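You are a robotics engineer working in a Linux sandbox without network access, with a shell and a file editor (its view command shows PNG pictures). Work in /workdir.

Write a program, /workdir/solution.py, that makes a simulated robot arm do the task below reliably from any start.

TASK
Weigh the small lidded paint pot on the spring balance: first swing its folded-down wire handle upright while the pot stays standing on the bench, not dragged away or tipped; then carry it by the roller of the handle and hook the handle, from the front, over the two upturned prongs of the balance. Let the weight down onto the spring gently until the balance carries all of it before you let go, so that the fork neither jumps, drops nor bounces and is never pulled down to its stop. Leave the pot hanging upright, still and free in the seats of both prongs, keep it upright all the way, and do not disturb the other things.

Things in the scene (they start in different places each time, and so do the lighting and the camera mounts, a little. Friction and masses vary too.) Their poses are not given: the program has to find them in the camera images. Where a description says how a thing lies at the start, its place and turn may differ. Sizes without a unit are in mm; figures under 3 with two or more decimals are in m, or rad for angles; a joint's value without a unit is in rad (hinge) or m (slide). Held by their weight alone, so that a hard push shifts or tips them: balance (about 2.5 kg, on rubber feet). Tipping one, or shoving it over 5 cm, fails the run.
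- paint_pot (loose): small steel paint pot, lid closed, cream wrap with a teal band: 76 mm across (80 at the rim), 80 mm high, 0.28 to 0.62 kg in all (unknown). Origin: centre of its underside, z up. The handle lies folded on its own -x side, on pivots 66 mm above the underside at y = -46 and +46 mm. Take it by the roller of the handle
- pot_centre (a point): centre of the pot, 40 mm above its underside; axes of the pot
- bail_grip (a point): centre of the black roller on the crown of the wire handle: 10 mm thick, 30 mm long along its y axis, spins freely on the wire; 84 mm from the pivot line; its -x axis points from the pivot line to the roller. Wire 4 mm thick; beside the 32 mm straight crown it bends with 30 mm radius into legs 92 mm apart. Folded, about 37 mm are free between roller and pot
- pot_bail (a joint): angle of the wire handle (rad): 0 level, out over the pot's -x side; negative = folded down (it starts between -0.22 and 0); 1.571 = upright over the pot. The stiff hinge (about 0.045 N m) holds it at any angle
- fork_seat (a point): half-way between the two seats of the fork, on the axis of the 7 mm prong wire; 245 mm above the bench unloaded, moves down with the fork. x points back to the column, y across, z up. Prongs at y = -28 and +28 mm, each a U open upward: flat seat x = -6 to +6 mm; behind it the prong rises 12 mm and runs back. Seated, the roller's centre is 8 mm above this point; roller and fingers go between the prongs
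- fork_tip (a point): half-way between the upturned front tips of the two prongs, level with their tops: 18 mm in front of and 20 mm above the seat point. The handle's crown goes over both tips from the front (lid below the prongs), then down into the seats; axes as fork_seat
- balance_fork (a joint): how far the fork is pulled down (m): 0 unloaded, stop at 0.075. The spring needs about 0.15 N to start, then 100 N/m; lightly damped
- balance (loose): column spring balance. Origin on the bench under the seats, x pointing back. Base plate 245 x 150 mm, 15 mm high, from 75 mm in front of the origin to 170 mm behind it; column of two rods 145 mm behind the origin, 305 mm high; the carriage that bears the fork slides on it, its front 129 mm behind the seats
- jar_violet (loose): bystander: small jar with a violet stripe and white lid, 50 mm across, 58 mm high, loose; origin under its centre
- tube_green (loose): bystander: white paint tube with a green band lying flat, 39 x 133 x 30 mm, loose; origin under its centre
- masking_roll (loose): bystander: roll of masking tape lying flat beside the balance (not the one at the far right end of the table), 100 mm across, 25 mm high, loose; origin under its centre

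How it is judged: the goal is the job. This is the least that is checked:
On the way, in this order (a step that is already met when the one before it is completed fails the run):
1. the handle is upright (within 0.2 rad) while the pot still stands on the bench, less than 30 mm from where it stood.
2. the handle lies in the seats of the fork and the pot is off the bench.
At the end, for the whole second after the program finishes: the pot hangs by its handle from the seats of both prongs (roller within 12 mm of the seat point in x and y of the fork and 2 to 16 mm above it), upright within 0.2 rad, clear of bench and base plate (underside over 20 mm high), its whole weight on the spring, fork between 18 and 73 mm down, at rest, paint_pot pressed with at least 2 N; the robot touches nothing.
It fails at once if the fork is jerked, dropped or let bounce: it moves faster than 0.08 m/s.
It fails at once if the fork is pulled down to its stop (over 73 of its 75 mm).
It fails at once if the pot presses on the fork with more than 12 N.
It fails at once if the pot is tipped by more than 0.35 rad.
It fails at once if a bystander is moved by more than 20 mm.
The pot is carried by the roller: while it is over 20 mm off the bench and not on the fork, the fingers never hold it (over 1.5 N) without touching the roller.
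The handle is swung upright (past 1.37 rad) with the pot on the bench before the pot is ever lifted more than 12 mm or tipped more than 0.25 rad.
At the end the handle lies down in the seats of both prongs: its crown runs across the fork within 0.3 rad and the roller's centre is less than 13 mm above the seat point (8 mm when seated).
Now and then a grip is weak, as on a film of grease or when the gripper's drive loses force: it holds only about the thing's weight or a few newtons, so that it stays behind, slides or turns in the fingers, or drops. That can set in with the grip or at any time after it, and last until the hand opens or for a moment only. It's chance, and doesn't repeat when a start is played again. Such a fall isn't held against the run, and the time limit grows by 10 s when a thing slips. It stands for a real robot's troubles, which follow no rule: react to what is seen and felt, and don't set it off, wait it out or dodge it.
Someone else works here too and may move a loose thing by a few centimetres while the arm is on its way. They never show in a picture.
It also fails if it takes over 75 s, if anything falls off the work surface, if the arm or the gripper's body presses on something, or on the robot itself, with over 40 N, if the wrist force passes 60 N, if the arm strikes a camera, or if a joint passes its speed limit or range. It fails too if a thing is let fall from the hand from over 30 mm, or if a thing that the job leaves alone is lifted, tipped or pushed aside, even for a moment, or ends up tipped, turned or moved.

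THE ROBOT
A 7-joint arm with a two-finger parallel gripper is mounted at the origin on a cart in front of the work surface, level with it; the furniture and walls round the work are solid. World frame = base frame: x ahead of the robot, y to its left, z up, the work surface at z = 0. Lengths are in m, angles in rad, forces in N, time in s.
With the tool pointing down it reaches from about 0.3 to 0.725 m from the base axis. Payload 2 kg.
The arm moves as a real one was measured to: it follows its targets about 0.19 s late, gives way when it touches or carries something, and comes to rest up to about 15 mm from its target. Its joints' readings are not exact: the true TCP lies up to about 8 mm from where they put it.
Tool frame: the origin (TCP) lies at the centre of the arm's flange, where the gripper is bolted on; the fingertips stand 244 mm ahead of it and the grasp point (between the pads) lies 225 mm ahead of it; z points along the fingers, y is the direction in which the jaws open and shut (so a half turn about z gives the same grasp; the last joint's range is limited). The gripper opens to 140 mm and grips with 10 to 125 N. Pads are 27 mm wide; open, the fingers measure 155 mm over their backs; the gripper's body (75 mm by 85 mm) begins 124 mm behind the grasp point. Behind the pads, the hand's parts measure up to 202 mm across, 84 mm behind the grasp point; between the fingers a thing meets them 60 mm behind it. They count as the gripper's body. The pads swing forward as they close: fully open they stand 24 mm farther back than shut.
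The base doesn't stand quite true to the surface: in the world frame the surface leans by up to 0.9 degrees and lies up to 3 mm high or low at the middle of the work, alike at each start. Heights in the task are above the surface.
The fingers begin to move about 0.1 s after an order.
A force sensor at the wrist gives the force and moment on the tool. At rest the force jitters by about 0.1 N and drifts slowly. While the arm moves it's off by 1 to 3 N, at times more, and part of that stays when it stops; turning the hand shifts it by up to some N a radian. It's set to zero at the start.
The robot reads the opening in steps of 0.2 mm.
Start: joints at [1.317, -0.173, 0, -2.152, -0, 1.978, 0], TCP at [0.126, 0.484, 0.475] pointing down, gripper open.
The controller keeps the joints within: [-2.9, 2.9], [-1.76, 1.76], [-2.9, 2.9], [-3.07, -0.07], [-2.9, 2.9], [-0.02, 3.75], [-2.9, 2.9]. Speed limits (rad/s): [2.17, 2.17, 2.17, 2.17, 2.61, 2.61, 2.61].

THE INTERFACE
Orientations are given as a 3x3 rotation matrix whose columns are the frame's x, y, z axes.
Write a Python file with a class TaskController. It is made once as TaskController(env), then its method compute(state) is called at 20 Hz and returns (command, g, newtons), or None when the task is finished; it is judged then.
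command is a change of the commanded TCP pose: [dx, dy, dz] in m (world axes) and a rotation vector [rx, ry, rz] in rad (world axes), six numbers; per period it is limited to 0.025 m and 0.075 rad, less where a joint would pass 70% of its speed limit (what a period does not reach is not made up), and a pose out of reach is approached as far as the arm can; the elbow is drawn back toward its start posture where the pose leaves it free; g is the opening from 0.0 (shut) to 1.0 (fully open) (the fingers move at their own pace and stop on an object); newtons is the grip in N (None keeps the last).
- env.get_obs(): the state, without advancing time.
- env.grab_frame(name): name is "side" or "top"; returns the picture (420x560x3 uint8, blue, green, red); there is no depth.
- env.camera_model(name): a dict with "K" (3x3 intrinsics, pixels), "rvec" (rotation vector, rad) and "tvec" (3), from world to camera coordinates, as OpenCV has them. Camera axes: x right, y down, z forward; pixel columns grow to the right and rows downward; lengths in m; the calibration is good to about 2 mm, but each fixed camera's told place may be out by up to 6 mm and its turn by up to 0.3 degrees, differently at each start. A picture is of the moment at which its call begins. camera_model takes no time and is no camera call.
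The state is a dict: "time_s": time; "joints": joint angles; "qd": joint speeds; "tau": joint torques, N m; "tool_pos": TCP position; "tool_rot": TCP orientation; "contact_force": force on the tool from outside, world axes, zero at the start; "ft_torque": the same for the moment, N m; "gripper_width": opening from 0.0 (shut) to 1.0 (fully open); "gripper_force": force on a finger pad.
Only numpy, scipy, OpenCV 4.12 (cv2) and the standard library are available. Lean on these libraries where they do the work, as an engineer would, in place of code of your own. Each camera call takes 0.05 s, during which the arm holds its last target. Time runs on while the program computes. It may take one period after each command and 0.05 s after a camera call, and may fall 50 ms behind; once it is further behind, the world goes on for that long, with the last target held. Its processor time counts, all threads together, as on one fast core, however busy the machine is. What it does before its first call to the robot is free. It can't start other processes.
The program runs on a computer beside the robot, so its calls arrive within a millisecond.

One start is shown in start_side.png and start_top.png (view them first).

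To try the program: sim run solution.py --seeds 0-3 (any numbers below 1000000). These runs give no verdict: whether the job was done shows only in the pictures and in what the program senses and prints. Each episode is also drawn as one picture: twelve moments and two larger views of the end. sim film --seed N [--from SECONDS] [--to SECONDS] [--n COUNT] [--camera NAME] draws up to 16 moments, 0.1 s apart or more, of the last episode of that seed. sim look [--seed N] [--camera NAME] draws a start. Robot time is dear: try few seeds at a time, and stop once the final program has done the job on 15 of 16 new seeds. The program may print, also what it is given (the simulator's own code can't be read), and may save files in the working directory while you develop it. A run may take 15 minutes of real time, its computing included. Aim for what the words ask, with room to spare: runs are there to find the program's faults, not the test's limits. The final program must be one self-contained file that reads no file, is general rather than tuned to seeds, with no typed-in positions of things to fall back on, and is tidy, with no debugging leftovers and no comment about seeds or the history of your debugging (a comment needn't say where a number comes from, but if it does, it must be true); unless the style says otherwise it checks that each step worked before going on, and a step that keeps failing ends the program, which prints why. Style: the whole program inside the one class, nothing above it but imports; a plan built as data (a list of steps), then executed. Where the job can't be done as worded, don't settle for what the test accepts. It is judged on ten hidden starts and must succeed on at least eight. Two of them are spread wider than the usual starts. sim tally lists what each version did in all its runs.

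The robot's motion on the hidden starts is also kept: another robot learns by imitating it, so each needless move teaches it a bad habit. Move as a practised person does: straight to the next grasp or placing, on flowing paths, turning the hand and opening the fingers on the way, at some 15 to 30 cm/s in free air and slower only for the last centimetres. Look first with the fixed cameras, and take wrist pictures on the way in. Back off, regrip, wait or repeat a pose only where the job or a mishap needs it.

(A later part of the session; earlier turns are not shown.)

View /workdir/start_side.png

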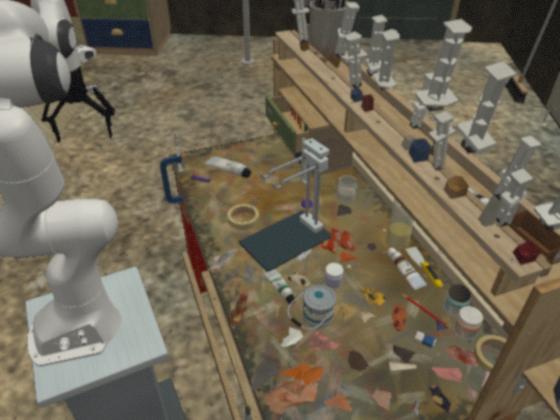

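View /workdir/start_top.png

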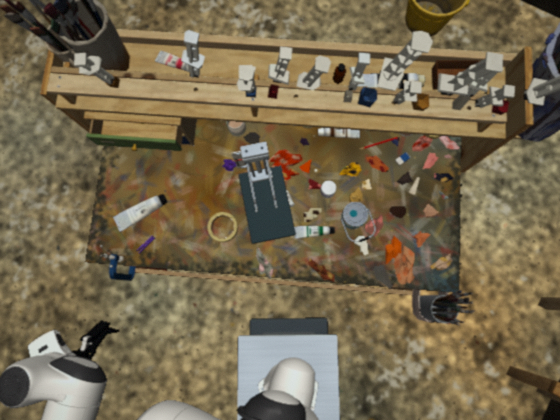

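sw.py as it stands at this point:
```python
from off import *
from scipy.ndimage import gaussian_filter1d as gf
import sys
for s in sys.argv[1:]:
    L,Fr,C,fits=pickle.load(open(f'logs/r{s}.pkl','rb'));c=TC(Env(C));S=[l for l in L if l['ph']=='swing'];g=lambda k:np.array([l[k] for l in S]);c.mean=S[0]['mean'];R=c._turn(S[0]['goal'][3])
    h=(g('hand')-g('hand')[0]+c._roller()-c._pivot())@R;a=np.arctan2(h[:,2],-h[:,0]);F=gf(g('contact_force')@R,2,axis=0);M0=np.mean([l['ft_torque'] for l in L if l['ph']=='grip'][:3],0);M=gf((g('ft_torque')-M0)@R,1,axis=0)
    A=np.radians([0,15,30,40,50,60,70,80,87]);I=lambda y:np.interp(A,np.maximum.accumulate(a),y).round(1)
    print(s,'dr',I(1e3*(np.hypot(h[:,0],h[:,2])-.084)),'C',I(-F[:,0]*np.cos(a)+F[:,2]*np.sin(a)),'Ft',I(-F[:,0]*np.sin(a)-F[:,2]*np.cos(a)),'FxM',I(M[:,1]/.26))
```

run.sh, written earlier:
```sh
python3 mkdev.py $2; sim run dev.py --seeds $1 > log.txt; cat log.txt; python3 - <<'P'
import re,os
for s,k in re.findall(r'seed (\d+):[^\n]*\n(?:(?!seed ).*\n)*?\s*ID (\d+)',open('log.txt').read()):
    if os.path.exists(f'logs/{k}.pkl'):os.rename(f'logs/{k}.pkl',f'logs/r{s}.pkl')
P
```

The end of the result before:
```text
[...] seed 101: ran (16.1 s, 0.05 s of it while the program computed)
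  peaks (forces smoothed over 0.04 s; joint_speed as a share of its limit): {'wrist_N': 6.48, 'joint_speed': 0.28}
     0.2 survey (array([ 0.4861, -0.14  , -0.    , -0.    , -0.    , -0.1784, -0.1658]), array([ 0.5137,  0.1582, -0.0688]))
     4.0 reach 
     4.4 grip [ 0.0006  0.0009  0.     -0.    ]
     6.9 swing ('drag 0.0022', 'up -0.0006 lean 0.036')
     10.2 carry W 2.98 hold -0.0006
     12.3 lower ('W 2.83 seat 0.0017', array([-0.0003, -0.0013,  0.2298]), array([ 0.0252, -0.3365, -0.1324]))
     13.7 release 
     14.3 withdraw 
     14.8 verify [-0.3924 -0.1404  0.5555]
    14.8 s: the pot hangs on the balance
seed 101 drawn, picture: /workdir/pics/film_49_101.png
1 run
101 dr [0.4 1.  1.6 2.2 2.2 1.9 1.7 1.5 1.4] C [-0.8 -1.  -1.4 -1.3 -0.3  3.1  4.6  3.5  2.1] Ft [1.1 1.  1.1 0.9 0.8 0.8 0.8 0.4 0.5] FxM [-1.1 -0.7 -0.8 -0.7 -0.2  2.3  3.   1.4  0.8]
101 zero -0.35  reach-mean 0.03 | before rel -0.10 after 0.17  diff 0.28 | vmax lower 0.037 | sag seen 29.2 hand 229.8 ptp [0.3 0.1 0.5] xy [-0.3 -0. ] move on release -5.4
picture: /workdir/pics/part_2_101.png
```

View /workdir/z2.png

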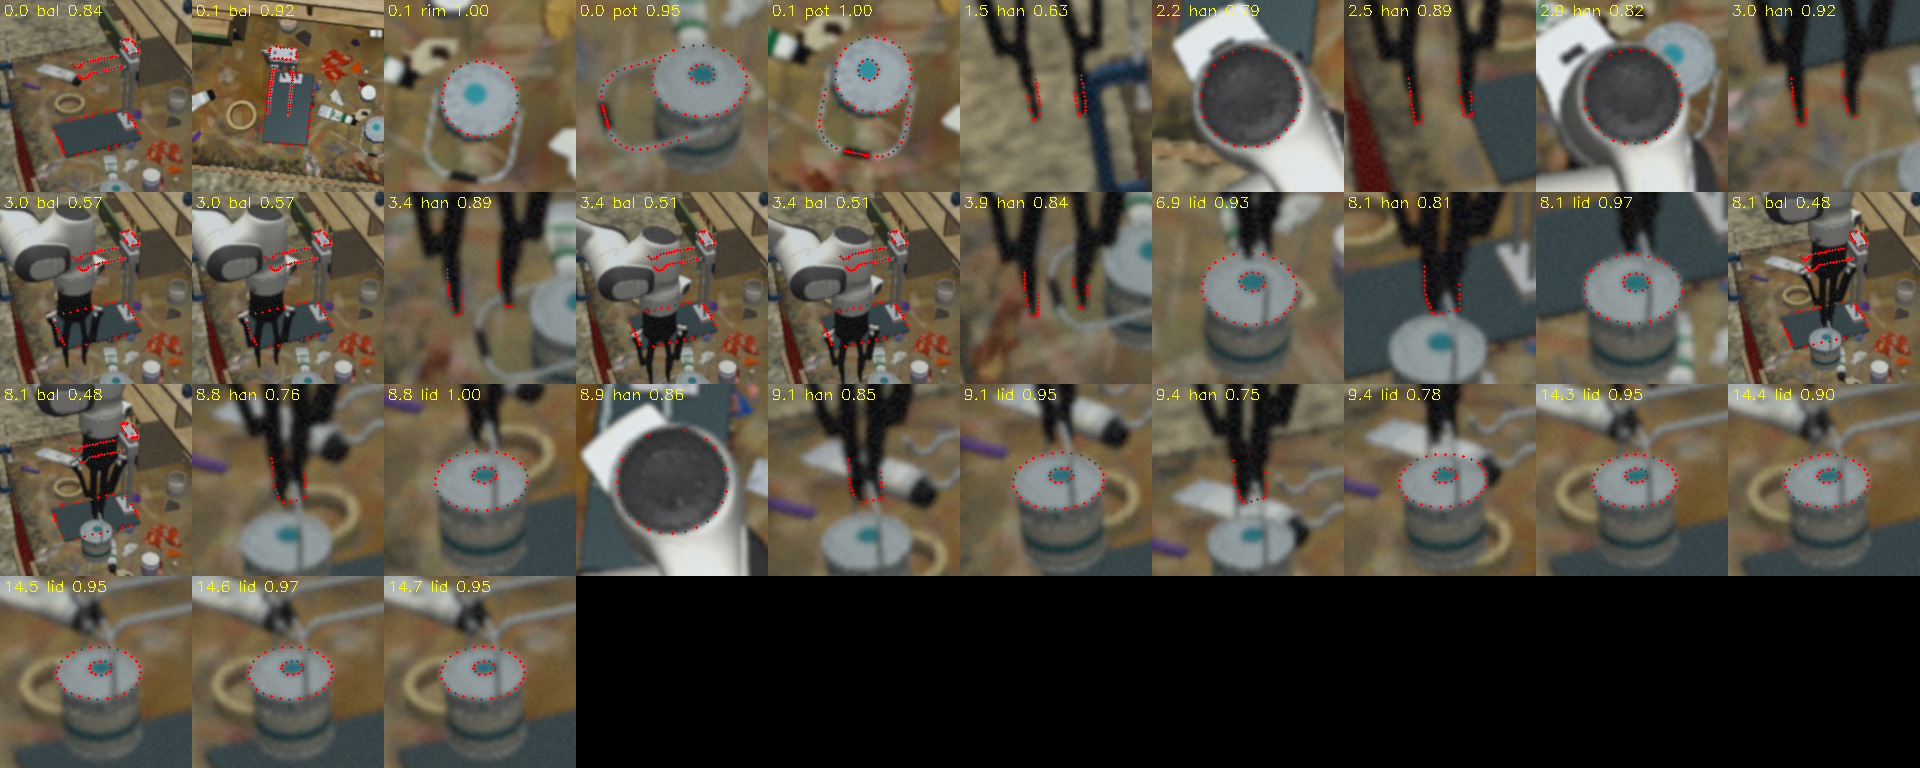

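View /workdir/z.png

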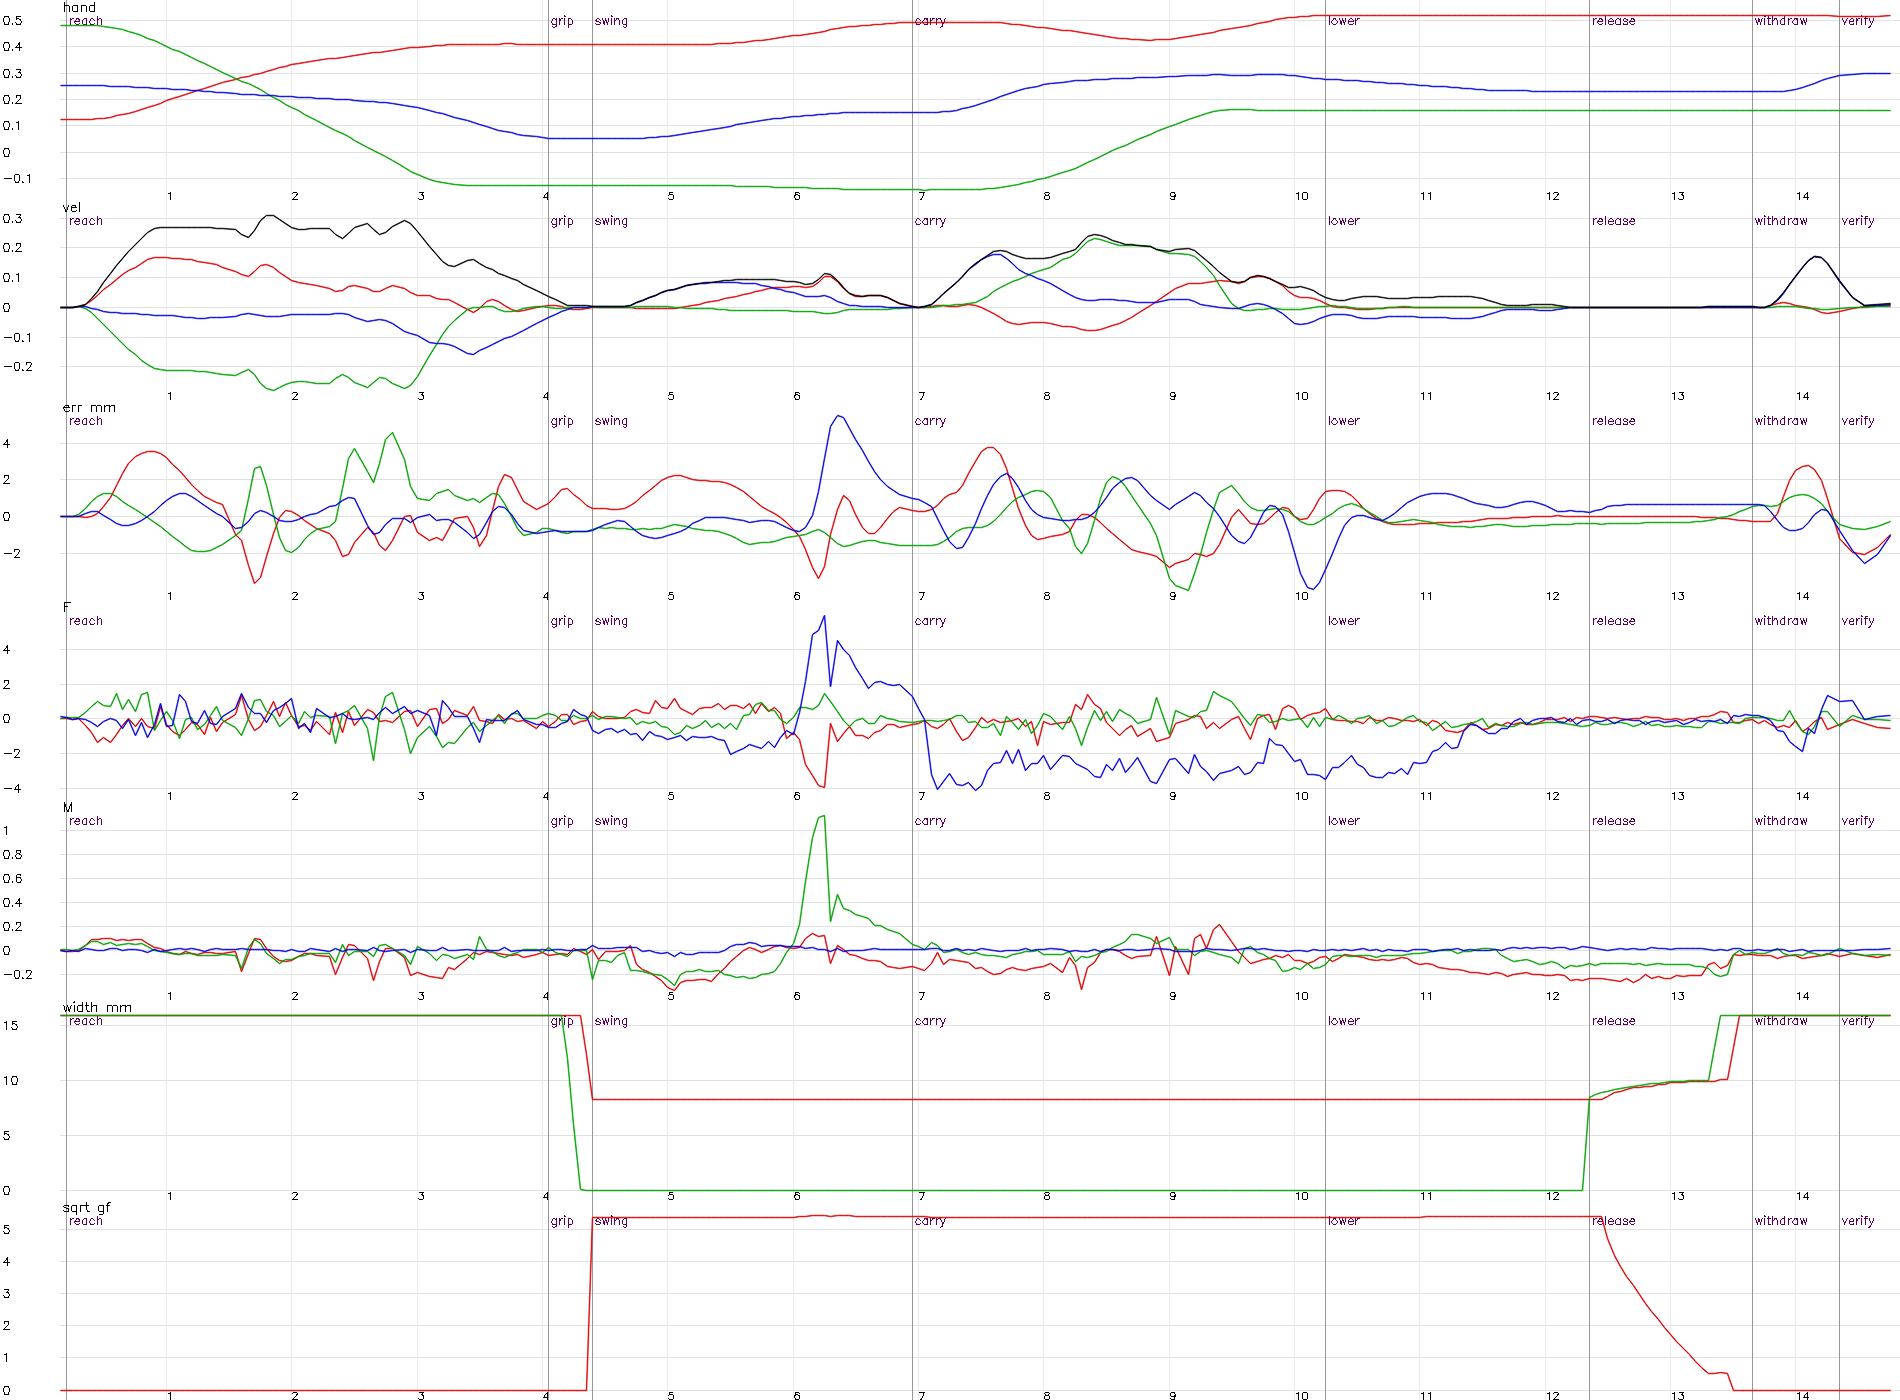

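```bash
cd /workdir && cat solution.py
```

```bash
cd /workdir && cat pt.py; cat potsim.py; cat sw.py; cat run.sh; cat dev.py; python3 sw.py 101; sim tally
```

```text
from collections import Counter, deque

import cv2
import numpy as np
from scipy.interpolate import BSpline
from scipy.spatial.transform import Rotation


class TaskController:
    """Raises the handle of a paint pot and hangs the pot on a spring balance.

    One Gaussian estimate holds the poses of pot and balance together with the errors of the
    cameras and of the joint readings; outlines of pot, balance, wrist and fingers update it.
    Places are in the bench frame (z = 0 on the surface), in m, rad, N and s. A hand pose is
    (x, y, z of the grasp point, heading of the jaws, lean about the roller).
    """

    PERIOD = 0.05
    MAX_FAILURES = 4
    UP = np.array([0.0, 0.0, 1.0])

    # Arm: link twist in quarter turns, link length and link offset; then its compliance.
    LINKS = [(0, 0, 0.333), (-1, 0, 0), (1, 0, 0.316), (1, 0.0825, 0),
             (-1, -0.0825, 0.384), (1, 0, 0), (1, 0.088, 0.107)]
    JOINT_STIFFNESS = np.array([40.0, 30, 50, 25, 35, 25, 10])
    JOINT_DAMPING = np.array([4.6, 7.0, 5.8, 5.8, 3.5, 2.3, 1.2])
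    JOINT_FRICTION = np.array([0.56, 0.84, 0.88, 0.81, 0.67, 0.6, 0.3])
    TOOL_STIFFNESS = np.repeat([400.0, 15.0], 3)
    TOOL_DAMPING = np.repeat([43.0, 2.3], 3)
    TOOL_MASS = np.array([5.0, 5.0, 7.0])
    ARM_DELAY = 0.118
    YIELD = 0.004  # speed per newton at which the hand gives way in contact
    DESCENT_OFFSET = 0.1  # what the unloaded force sensor typically reads after a slow descent
    # Five-tap filters that give smoothed value, rate and acceleration of the goal.
    TAPS = np.array([[1, 4, 6, 4, 1], [1, 2, 0, -2, -1], [1, 0, -2, 0, 1]]) / np.array(
        [[16], [8 * PERIOD], [4 * PERIOD ** 2]])

    # The surface in the robot's frame: lean (rotation vector) and height under the base.
    BENCH_LEAN, BENCH_HEIGHT = (-0.0109, 0.001, 0.0), 0.002

    # Hand.
    GRASP, FINGERTIP, STROKE = 0.225, 0.244, 0.14
    PAD_HALF_WIDTH, PAD_THICKNESS = 0.0135, 0.0068
    # The wrist's cap is an ellipse; given in the tool frame with the last joint at zero.
    CAP_CENTRE, CAP_RADII = (-0.0013, 0.0, -0.185), (0.0318, 0.0329)
    OPEN_WIDTH, RELEASE_WIDTH, GRIP_FORCE = 0.036, 0.024, 30.0

    # Pot.
    LID_RADIUS, LID_HEIGHT, PIVOT_HEIGHT, BAIL = 0.0405, 0.078, 0.066, 0.084
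    SPOT_CENTRE, SPOT_RADIUS = (0.004, 0.0062), 0.0108
    ROLLER, UPRIGHT, MEAN_WEIGHT = 0.01, np.pi / 2, 4.4

    # Swing: push along the handle (negative pulls) against the handle's lean from upright.
    SWING_LEANS, SWING_PUSHES = (0.0, 0.15, 0.3, 0.5), (1.5, 2.5, 2.5, -1.2)
    SWING_TIME, SWING_YIELD, SWING_COMPLIANCE = 1.15, 0.003, 0.0015  # s/rad, m/s per N, m/N

    # Balance.
    SEAT_HEIGHT, SEATED_ROLLER, SPRING, PRELOAD = 0.245, 0.253, 100.0, 0.15
    SEAT_TOLERANCE, DEEPEST = 0.009, 0.066
    PLATE, PLATE_TOP, PLATE_BOTTOM = (-0.075, 0.17, 0.075), 0.015, 0.0075
    HEAD, HEAD_TOP = (0.1283, 0.1617, 0.0374), 0.3

    # Collision models: boxes (low corner, high corner) of the balance, and spheres (along the
    # jaws, along the roller, above the grasp point, radius) of the hand and the carried pot.
    BALANCE_BOXES = np.array([[[-0.022, -0.032, 0.24], [0.13, 0.032, 0.266]],
                              [[0.125, -0.04, 0.0], [0.17, 0.07, 0.31]],
                              [[-0.075, -0.075, 0.0], [0.17, 0.075, 0.015]]])
    HAND_SPHERES = np.array([[0.018, 0, 0, 0.018], [-0.018, 0, 0, 0.018],
                             [0.025, 0, 0.05, 0.027], [-0.025, 0, 0.05, 0.027],
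                             [0.045, 0, 0.11, 0.032], [-0.045, 0, 0.11, 0.032],
                             [0, 0, 0.16, 0.052], [0, 0, 0.22, 0.055], [0.06, 0, 0.2, 0.04]])
    POT_SPHERES = np.array([[0, 0.036, -0.02, 0.015], [0, -0.036, -0.02, 0.015],
                            [0.022, 0, -0.092, 0.02], [-0.022, 0, -0.092, 0.02],
                            [0, 0.026, -0.092, 0.02], [0, -0.026, -0.092, 0.02],
                            [0, 0, -0.115, 0.04]])

    # Layout of the estimate. A thing's pose is (x, y, z, roll, pitch, yaw, joint). SHIFT is an
    # image shift that takes up the bias of a single outline and is forgotten afterwards.
    CAMERA = {"side": slice(0, 6), "top": slice(6, 12)}
    JOINTS, POT, BALANCE = slice(12, 19), slice(19, 26), slice(26, 33)
    SHIFT = {"side": slice(33, 35), "top": slice(35, 37)}
    X, Y, Z, ROLL, PITCH, YAW, JOINT = range(7)
    SHIFT_SIGMA, PROBE_SIGMA = 0.3, 0.5
    # Uncertainty of a thing's pose before a look, by its situation.
    STANDING = np.array([0.05, 0.05, 3e-4, 1e-3, 1e-3, 0.3, 0.3])
    UNLOADED = np.array([0.05, 0.05, 3e-4, 1e-3, 1e-3, 0.3, 1e-4])
    LOOSE = np.array([0.05, 0.05, 0.02, 0.1, 0.1, 0.3, 0.3])
    NUDGED = np.array([0.01, 0.01, 3e-4, 1e-3, 1e-3, 0.02, 0.3])
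    MOVED = np.array([0.05, 0.05, 3e-4, 1e-3, 1e-3, 0.3, 0.01])
    HANGING = np.array([0.004, 0.002, 0.02, 0.02, 0.02, 0.05, 0.05])

    # Outline probes: the colour channel (blue, blue minus red, darkness) each kind looks at,
    # and its three taps across the outline (offsets in pixels, weights).
    CHANNELS = np.array([[1.0, 0, 0], [1, 0, -1], [0, -0.5, -0.5]])
    BRIGHT_EDGE, COOL_EDGE, DARK_EDGE, BRIGHT_LINE, DARK_LINE, ANY_LINE = range(6)
    PROBE_CHANNEL = np.array([0, 1, 2, 0, 2, 0])
    PROBE_OFFSETS = np.array([[-0.75, 0, 0.75]] * 3 + [[-2, 0, 2]] * 3)
    PROBE_WEIGHTS = np.array([[1, 0, -1]] * 3 + [[-0.5, 1, -0.5]] * 3)

    def __init__(self, env):
        self.env = env
        # Each step acts, under a guard asked every period, and is then checked. A guard or check
        # returns what is wrong, or None. A remedy returns the name of the step to go on with.
        self.plan = [
            dict(name="survey", act=self._survey, check=self._check_found, remedy=self._clear_view),
            dict(name="reach", act=self._reach, guard=self._guard_free, check=self._check_arrived,
                 remedy=self._let_go),
            dict(name="grip", act=self._grip, check=self._check_firm, remedy=self._regrip),
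            dict(name="swing", act=self._swing, guard=self._check_firm, check=self._check_upright,
                 remedy=self._regrip),
            dict(name="carry", act=self._carry, guard=self._guard_load, check=self._check_carried,
                 remedy=self._back_out),
            dict(name="lower", act=self._lower, guard=self._guard_load, check=self._check_seated,
                 remedy=self._back_out),
            dict(name="release", act=self._release, check=self._check_open),
            dict(name="withdraw", act=self._withdraw, check=self._guard_free),
            dict(name="verify", act=self._verify, check=self._check_hanging,
                 remedy=self._look_again),
        ]
        self.bench = np.eye(4)
        self.bench[:3, :3] = Rotation.from_rotvec(self.BENCH_LEAN).as_matrix()
        self.bench[2, 3] = self.BENCH_HEIGHT
        self.cameras = {name: self._camera(env.camera_model(name)) for name in self.CAMERA}
        camera_sigma = np.repeat([0.0025, 0.003], 3)
        self.mean = np.zeros(37)
        self.cov = np.diag(np.r_[camera_sigma, camera_sigma, [0.003] * 7, self.STANDING,
                                 self.UNLOADED, [self.SHIFT_SIGMA] * 4] ** 2)
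        self.steps = None
        self.forces = deque(maxlen=6)
        self.opening = self.STROKE
        self.pot_found = self.balance_found = self.pot_hangs = self.pot_still = False
        self.tipped = self.balanced = False
        self.disturbed = False  # after a mishap the pot and its handle may stand anyhow
        self.airborne = False
        self.lean = 0.0
        # How the pot sits in the hand: its turn from the jaws' heading, and the roller's offset.
        self.hold_yaw = self.hold_across = self.hold_up = 0.0
        self.pickup = None
        self.dragged = self.weight = self.seat_error = 0.0

    # ------------------------------------------------------------------ running the plan

    def compute(self, state):
        self._sense(state)
        self.forces.append(state["contact_force"])
        if self.steps is None:
            self._start_tracking()
            self.steps = self._execute()
        try:
            next(self.steps)
        except StopIteration:
            return None
        self._sense(self.env.get_obs())
        return self._track_goal(), self.opening / self.STROKE, self.GRIP_FORCE

    def _execute(self):
        """Works through the plan; after a failed step, recovers and takes the plan up again."""
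        names = [step["name"] for step in self.plan]
        failures = Counter()
        index = 0
        while index < len(self.plan):
            step = self.plan[index]
            problem = yield from self._perform(step)
            if problem is None:
                index += 1
                continue
            failures[step["name"]] += 1
            print(f"{self.now:.1f} s: {step['name']} failed: {problem}")
            if failures[step["name"]] >= self.MAX_FAILURES:
                print(f"Giving up: {step['name']} keeps failing: {problem}")
                return
            if self._guard_free():
                self.goal[:3] = self.hand
            self.speed, self.trimming = 0.0, True
            if "remedy" in step:
                index = names.index((yield from step["remedy"]()))
        print(f"{self.now:.1f} s: the pot hangs on the balance")

    def _perform(self, step):
        """Runs one step under its guard; returns what went wrong, or None."""
        for _ in step["act"]():
            yield
            problem = step["guard"]() if "guard" in step else None
            if problem:
                return problem
        return step["check"]()

    # ------------------------------------------------------------------ the steps

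    def _survey(self):
        side = self._look("side")
        self.pot_found = self.pot_found and self._find_handle(side)
        if not self.pot_found:
            views = [side, self._look("top")]
            self.balance_found = self.balance_found or self._find_balance(views)
            self.pot_found = self.balance_found and self._find_pot(views)
        yield

    def _check_found(self):
        if not self.balance_found:
            return "the balance is not to be seen"
        return None if self.pot_found else "no standing pot is to be seen"

    def _reach(self):
        """Brings the opened fingers down round the roller, following the pot if it is moved."""
        self.opening = self.OPEN_WIDTH
        looks = [(0.5, "side"), (0.3, "top"), (0.22, "side"), (0.14, "top"), (0.1, "side"),
                 (0.05, "side"), (0.004, "side")]
        arrived = False
        while not arrived:
            self._choose_grasp()
            end = self._grasp_pose()
            back = np.r_[-self._hand_axes(end)[:, 2], 0, 0]
            lead = self._lead_point()
            lead[2] = max(lead[2], end[2] + 0.07)
            height = np.clip(lead[2] - end[2], 0.08, 0.13)
            route = self._route([self.goal, lead], [end + height * back, end + 0.02 * back, end],
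                                self.HAND_SPHERES)
            arrived = yield from self._move(route, 0.27, closing=2.2, aim=self._grasp_pose,
                                            looks=looks, inspect=self._watch_approach)
        self.goal = self._grasp_pose()
        yield from self._settle()

    def _guard_free(self):
        return "the hand ran into something" if np.linalg.norm(self._force(2)) > 7 else None

    def _check_arrived(self):
        miss = np.linalg.norm(self.hand - self._grasp_pose()[:3])
        return f"the hand is {1e3 * miss:.0f} mm off the roller" if miss > 0.008 else None

    def _grip(self):
        while self.opening > 0:
            self.opening = max(self.opening - 0.006, 0.0)
            yield
        firm = 0.8 * self.GRIP_FORCE
        yield from self._wait(0.5, until=lambda: self.state["gripper_force"] > firm)
        offset = (self._roller() - self.hand) @ self._turn(self.goal[3])
        self.hold_across, self.hold_up = np.clip(offset[1], -0.004, 0.004), offset[2]

    def _check_firm(self):
        if not self._holding():
            return "the roller is not between the fingers"
        return "the grip is weak" if self.state["gripper_force"] < 0.4 * self.GRIP_FORCE else None

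    def _swing(self):
        """Raises the handle, and a little more if the pot is seen to have slid meanwhile."""
        stood, held = self._pivot(), self.hold_up
        self.trimming = False
        for _ in range(2):
            yield from self._lead_roller()
            # A lid not seen level counts as tipped if the hand has also ended up too high.
            self.tipped = not self._follow_lid(self._look("side")) and self.hold_up < held - 0.003
            if self.tipped or abs(self._handle_lean()) < 0.07:
                break
        self.trimming = True
        self.dragged = np.linalg.norm(self._pivot() - stood)
        self.pickup = np.r_[self.hand, self.goal[3:]]

    def _lead_roller(self):
        """Leads the roller round the pivots with a set force along the handle.

        The stiff hinge nearly tips a light pot. A pull steadies the pot while the handle is low,
        a push once it points down inside the pot's footprint.
        """
        forward, up = self._swing_plane()
        first, give = self._handle_lean(), 0.0
        centre = self.hand - self.BAIL * (np.sin(first) * forward + np.cos(first) * up)
        lag = self.goal[:3] - self.hand
        start, duration = self.now, 0.3 + self.SWING_TIME * abs(first)
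        while self.now - start < duration + 0.2:
            left = 1 - self._ease((self.now - start) / duration)
            radial = np.sin(first * left) * forward + np.cos(first * left) * up
            push = np.interp(abs(first * left), self.SWING_LEANS, self.SWING_PUSHES)
            push *= self._ease((self.now - start) / 0.5)
            give += self.SWING_YIELD * (self._force(2) @ radial - push) * self.PERIOD
            give = np.clip(give, -0.012, 0.012)
            radius = self.BAIL + give - push * self.SWING_COMPLIANCE
            self.goal[:3] = centre + radius * radial + lag * left
            lean = self._handle_lean() * np.cos(self.hold_yaw)
            self.mean[self.POT][self.JOINT] = self.UPRIGHT + lean
            yield
        self.hold_up = (self._pivot() + self.BAIL * up - self.hand)[2]

    def _check_upright(self):
        if self.tipped:
            return "the pot is tipped"
        if self.dragged > 0.02:
            return f"the pot moved {1e3 * self.dragged:.0f} mm"
        lean = self._handle_lean()
        return f"the handle leans by {lean:.2f} rad" if abs(lean) > 0.13 else None

    def _carry(self):
        """Lifts the pot and brings the crown from the front over both tips of the fork."""
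        looks = [(0.3, "side"), (0.15, "side"), (0.115, "top"), (0.09, "side"), (0.055, "side")]
        spheres = np.vstack([self.HAND_SPHERES, self.POT_SPHERES])
        self.airborne, self.load = True, self.MEAN_WEIGHT
        arrived = False
        while not arrived:
< truncated lines 299-849 >
..., estimates, view, outline):
        """Pixel, outward normal and kind of each probe of an outline."""
        segments, kinds = outline(estimates, view)
        ends = self._project(estimates, view, segments)
        normals = (ends[:, :, 1] - ends[:, :, 0])[..., ::-1] * [-1, 1]
        normals /= np.hypot(normals[..., :1], normals[..., 1:]) + 1e-9
        return (ends[:, :, 0] + ends[:, :, 1]) / 2, normals, kinds

    def _contrast(self, view, pixels, normals, kinds):
        """Response, (batch, n), of each probe in the picture."""
        taps = pixels[:, :, None] + normals[:, :, None] * self.PROBE_OFFSETS[kinds, :, None]
        values = cv2.remap(view["channels"], taps.reshape(len(taps), -1, 2).astype(np.float32),
                           None, cv2.INTER_LINEAR, borderMode=cv2.BORDER_REPLICATE)
        weights = self.PROBE_WEIGHTS[kinds, :, None] * np.eye(3)[self.PROBE_CHANNEL[kinds], None]
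        response = np.einsum("bnk,nk->bn", values.reshape(len(taps), -1, 9), weights.reshape(-1, 9))
        return np.where(kinds == self.ANY_LINE, np.maximum(response, -0.5 * response), response)

    def _search(self, guess, views, outline, ranges):
        """The best estimate on a grid of offsets, {index: offsets}, round a guess."""
        grid = np.stack(np.meshgrid(*ranges.values()), axis=-1).reshape(-1, len(ranges))
        trials = np.tile(guess, (len(grid), 1))
        trials[:, list(ranges)] += grid
        score = sum(np.tanh(self._contrast(view, *self._probes(trials, view, outline)) / 20).sum(1)
                    for view in views)
        return trials[np.argmax(score)]

    def _align(self, guess, views, outline, reach, stride=1.0):
        """Slides the outline over each picture, by up to `reach` pixels, to where it fits best."""
        guess = guess.copy()
        steps = np.arange(-reach, reach + 0.1, stride)
        shifts = np.stack(np.meshgrid(steps, steps), axis=-1).reshape(-1, 2)
        for view in views:
            pixels, normals, kinds = self._probes(guess[None], view, outline)
            score = np.tanh(self._contrast(view, pixels + shifts[:, None], normals, kinds) / 20)
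            guess[self.SHIFT[view["name"]]] += shifts[np.argmax(score.sum(axis=1))]
        return guess

    def _measure(self, view, pixels, normals, kinds, reach):
        """Distance along each normal to the outline in the picture, and the trust in it."""
        steps = np.arange(-reach, reach + 0.1, 0.25)
        across = pixels + normals * steps[:, None, None]
        profile = self._contrast(view, across, normals[None], kinds)
        profile = cv2.GaussianBlur(profile, (1, 7), 1.5, borderType=cv2.BORDER_REPLICATE)
        best = np.argmax(profile * np.exp(-0.3 * (steps[:, None] / reach) ** 2), axis=0)
        inner = np.clip(best, 1, len(steps) - 2)
        before, peak, after = (profile[inner + i, np.arange(len(kinds))] for i in (-1, 0, 1))
        fine = np.clip((before - after) / np.minimum(2 * (before - 2 * peak + after), -1e-3), -1, 1)
        return steps[inner] + 0.25 * fine, np.clip((peak - 3) / 10, 0, 1) * (best == inner)

    def _fit(self, prior, guess, views, outline):
        """Robust iterated Kalman update of prior = (mean, covariance) with an outline.

        Returns the new (mean, covariance), and for each view the share of probes that agree.
        """
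        mean, information = prior[0], np.linalg.inv(prior[1])
        estimate = guess.copy()
        nudges = np.vstack([np.zeros(len(mean)), 1e-5 * np.eye(len(mean))])
        for reach in (3.0, 2.0, 1.5):
            slopes, offsets, trust = [], [], []
            for view in views:
                pixels, normals, kinds = self._probes(estimate + nudges, view, outline)
                slopes.append(((pixels[1:] - pixels[0]) * normals[0]).sum(axis=-1).T / 1e-5)
                offset, weight = self._measure(view, pixels[0], normals[0], kinds, reach)
                offsets.append(offset)
                trust.append(weight)
            borders = np.cumsum([len(offset) for offset in offsets])[:-1]
            slopes, offsets, trust = np.vstack(slopes), np.hstack(offsets), np.hstack(trust)
            residuals = offsets
            for _ in range(4):
                weights = trust / (self.PROBE_SIGMA * (1 + (residuals / (0.4 * reach)) ** 2)) ** 2
                hessian = information + slopes.T * weights @ slopes
                step = np.linalg.solve(hessian, slopes.T @ (weights * offsets)
                                       + information @ (mean - estimate))
                residuals = offsets - slopes @ step
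            estimate += step
        agreeing = trust * (abs(residuals) < 0.7)
        shares = np.array([part.mean() for part in np.split(agreeing, borders)])
        return (estimate, np.linalg.inv(hessian)), shares

    def _loosen(self, part, sigma, value=None):
        """The present estimate with a part of it forgotten, as (mean, covariance)."""
        return self._forget((self.mean, self.cov), part, sigma, value)

    @staticmethod
    def _forget(belief, part, sigma, value=None):
        mean, cov = belief[0].copy(), belief[1].copy()
        cov[part, :] = cov[:, part] = 0
        cov[part, part] = np.diag(np.square(sigma))
        if value is not None:
            mean[part] = value
        return mean, cov

    def _adopt(self, belief):
        shifts = slice(self.BALANCE.stop, None)
        self.mean, self.cov = self._forget(belief, shifts, [self.SHIFT_SIGMA] * 4, 0.0)

    # ------------------------------------------------------------------ finding and watching

    def _plan_view(self, view, height, cell):
        """The picture laid flat on a level plane within the arm's reach.

        Returns the grid of places, their greyness against the brown bench, and their tealness.
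        """
        x, y = np.meshgrid(np.arange(0.24, 0.84, cell), np.arange(-0.54, 0.54, cell), indexing="ij")
        grid = np.dstack([x, y, np.full_like(x, height)])
        pixels = self._project(self.mean[None], view, grid[None])[0].astype(np.float32)
        blue, green, red = cv2.split(cv2.remap(view["image"], pixels, None, cv2.INTER_LINEAR))
        total = blue + green + red + 30
        warmth = (red - blue) / total
        grey = np.clip((np.median(warmth[::4, ::4]) - 0.06 - warmth) / 0.07, 0, 1)
        return grid, grey, (green - red) / total

    def _find_balance(self, views):
        """Finds the grey rectangle of the base plate, then fits the whole outline."""
        cell, (near, far, half) = 0.006, self.PLATE
        flats = [self._plan_view(view, self.PLATE_TOP, cell) for view in views]
        grid, grey = flats[0][0], sum(flat[1] for flat in flats)
        x, y = np.mgrid[-29:30, -29:30] * cell
        matches = []
        for yaw in np.arange(-1.0, 1.01, 0.07):
            outside = np.maximum(abs(x * np.cos(yaw) + y * np.sin(yaw)) - (far - near) / 2,
                                 abs(y * np.cos(yaw) - x * np.sin(yaw)) - half)
            plate, border = outside < 0, (outside > 0) & (outside < 0.02)
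            score = cv2.filter2D(grey, -1, plate / plate.sum() - border / border.sum())
            centre = grid.reshape(-1, 3)[np.argmax(score)]
            matches.append((score.max(), centre - self._turn(yaw)[:, 0] * (far + near) / 2, yaw))
        _, origin, yaw = max(matches, key=lambda match: match[0])
        prior = self._loosen(self.BALANCE, self.UNLOADED, [*origin[:2], 0, 0, 0, yaw, 0])
        guess = self._align(prior[0], views, self._balance_outline, 6)
        belief, shares = self._fit(prior, guess, views, self._balance_outline)
        if shares.min() > 0.45:
            self._adopt(belief)
        return shares.min() > 0.45

    def _spot_score(self, view):
        """How much each place looks like a teal spot on a grey lid; also returns the places."""
        grid, grey, teal = self._plan_view(view, self.LID_HEIGHT, 0.003)
        radius = np.hypot(*np.mgrid[-10:11, -10:11]) * 0.003
        spot, ring = radius < 0.009, (radius > 0.017) & (radius < 0.029)
        lead = cv2.filter2D(teal, -1, spot / spot.sum()) - cv2.dilate(teal, ring.astype(np.uint8))
        score = np.maximum(lead, 0) * cv2.filter2D(grey, -1, ring / ring.sum())
        return cv2.GaussianBlur(cv2.dilate(score, np.ones((7, 7))), (0, 0), 1.5), grid

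    def _find_pot(self, views):
        """Finds the lid, then the turn of the pot and the angle of its handle."""
        scores, grids = zip(*map(self._spot_score, views))
        place = grids[0].reshape(-1, 3)[np.argmax(sum(scores))]
        prior = self._loosen(self.POT, self.LOOSE if self.disturbed else self.STANDING,
                             [*place[:2], 0, 0, 0, 0, 0])
        # On the bare bench the top view places the lid, even if the balance hides it from the side.
        needed = views if self.disturbed else views[-1:]
        guess = self._align(prior[0], needed, self._rim_outline, 9)
        belief, shares = self._fit(prior, guess, needed, self._rim_outline)
        if shares.min() < 0.45 or belief[0][self.POT][self.Z] > 0.03:
            return False
        swings = np.arange(-0.25, 3.4 if self.disturbed else 0.1, 0.08)
        return self._fit_handle(prior, belief[0], views, np.pi, swings)

    def _find_handle(self, view):
        """For a pot that stands where it stood, one view tells the angle of the handle."""
        stood = self.mean[self.POT].copy()
        prior = self._loosen(self.POT, self.NUDGED)
        guess = self._align(prior[0], [view], self._rim_outline, 4)
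        belief, shares = self._fit(prior, guess, [view], self._rim_outline)
        if shares[0] < 0.6 or np.linalg.norm((belief[0][self.POT] - stood)[:2]) > 0.01:
            return False
        return self._fit_handle(prior, belief[0], [view], 0.0, np.arange(-0.7, 0.4, 0.05))

    def _fit_handle(self, prior, guess, views, turn, swings):
        """Tries turns of the pot up to `turn` and these swings of the handle, and fits the best."""
        yaw, joint = self.POT.start + self.YAW, self.POT.start + self.JOINT
        guess = self._search(guess, views, self._pot_outline,
                             {yaw: np.arange(-turn, turn + 0.01, 0.07), joint: swings})
        prior[0][[yaw, joint]] = guess[[yaw, joint]]
        belief, shares = self._fit(prior, guess, views, self._pot_outline)
        if shares.max() > 0.5:
            self._adopt(belief)
        return shares.max() > 0.5

    def _moved(self, part, sigma, outline, view):
        """(prior, belief) for the new place if the outline is found some way off, else None."""
        if self._in_place(outline, view):
            return None
        prior = self._loosen(part, sigma)
        guess = self._align(prior[0], [view], outline, 30, stride=1.5)
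        guess = self._fit(prior, guess, [view], outline)[0][0]
        belief, shares = self._fit(prior, guess, [view], outline)
        far = np.linalg.norm((belief[0] - self.mean)[part][:2]) > 0.006
        return (prior, belief) if far and shares[0] > 0.5 else None

    def _in_place(self, outline, view):
        pixels, normals, kinds = self._probes(self.mean[None], view, outline)
        offsets, trust = self._measure(view, pixels[0], normals[0], kinds, 2.0)
        return np.mean(trust * (abs(offsets) < 0.8)) > 0.6

    def _watch_hand(self, view):
        if view["name"] == "side" and view["width"] > self.OPEN_WIDTH + 0.005:
            return
        guess = self._align(self.mean, [view], self._hand_outline, 6)
        belief, shares = self._fit((self.mean, self.cov), guess, [view], self._hand_outline)
        change = belief[0] - self.mean
        if shares[0] > 0.55 and change @ np.linalg.solve(self.cov, change) < 25:
            self._adopt(belief)

    def _watch_balance(self, view):
        """Follows the balance; tells whether it has been moved."""
        moved = view["name"] == "side" and self._moved(
            self.BALANCE, self.UNLOADED, self._balance_outline, view)
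        if moved:
            self._adopt(moved[1])
        return bool(moved)

    def _watch_pot(self, view):
        """Follows the standing pot; tells whether it has been moved."""
        moved = view["name"] == "side" and self._moved(
            self.POT, self.MOVED, self._rim_outline, view)
        return bool(moved) and self._fit_handle(moved[0], moved[1][0], [view], 0.56, [0.0])

    def _watch_approach(self, view):
        self._watch_hand(view)
        balance_moved = self._watch_balance(view)
        on_the_way = np.linalg.norm((self.goal[:3] - self._roller())[:2]) > 0.03
        return self._watch_pot(view) or (balance_moved and on_the_way)

    def _follow_lid(self, view):
        """Updates the place of the pot while the hand is at its handle; tells if it stands."""
        prior = self._loosen(self.POT, self.NUDGED)
        guess = self._align(prior[0], [view], self._lid_outline, 8)
        belief, shares = self._fit(prior, guess, [view], self._lid_outline)
        if shares[0] > 0.5:
            self.mean[self.POT][:2] = belief[0][self.POT][:2]
        return shares[0] > 0.5

    def _fit_hanging(self, view, roller, yaw, reach):
        """Fits the lid of a pot whose roller is about at this place; None if it is not there."""
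        yaw += self.hold_yaw
        pose = [*(roller - (self.PIVOT_HEIGHT + self.BAIL) * self.UP), 0, 0, yaw, self.UPRIGHT]
        prior = self._loosen(self.POT, self.HANGING, pose)
        guess = self._search(prior[0], [view], self._lid_outline, {
            self.POT.start + self.Z: np.arange(-reach, reach, 0.002),
            self.POT.start + self.X: np.arange(-0.008, 0.0081, 0.002)})
        belief, shares = self._fit(prior, guess, [view], self._lid_outline)
        return belief[0] if shares[0] > 0.5 else None

    def _watch_slide(self, view):
        """Notes, and returns, how far the roller has clearly slid down the pads (negative)."""
        flange = self._flange(self.mean[None], view["joints"])[0]
        roller = (flange @ [self.hold_across, 0, self.GRASP, 1])[:3] + self.hold_up * self.UP
        seen = self._fit_hanging(view, roller, np.arctan2(flange[1, 1], flange[0, 1]), 0.026)
        if seen is None:
            return 0.0
        slid = seen[self.POT][self.Z] + self.PIVOT_HEIGHT + self.BAIL - roller[2]
        slid = slid if slid < -0.006 else 0.0
        self.hold_up += slid
        return slid

    def _watch_carry(self, view):
        self._watch_hand(view)
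        if view["name"] == "side":
            self._watch_slide(view)
        return self._watch_balance(view)

    def _see_hanging(self, view):
        """Pixel of the lid's centre if the pot hangs under the seats, else None."""
        balance = self.mean[self.BALANCE]
        roller = balance[:3] + (self.SEATED_ROLLER - 0.045) * self.UP
        seen = self._fit_hanging(view, roller, balance[self.YAW], 0.03)
        if seen is None or np.linalg.norm(seen[self.POT][:2] - roller[:2]) > 0.015:
            return None
        return self._probes(seen[None], view, self._rim_outline)[0][0].mean(axis=0)
```

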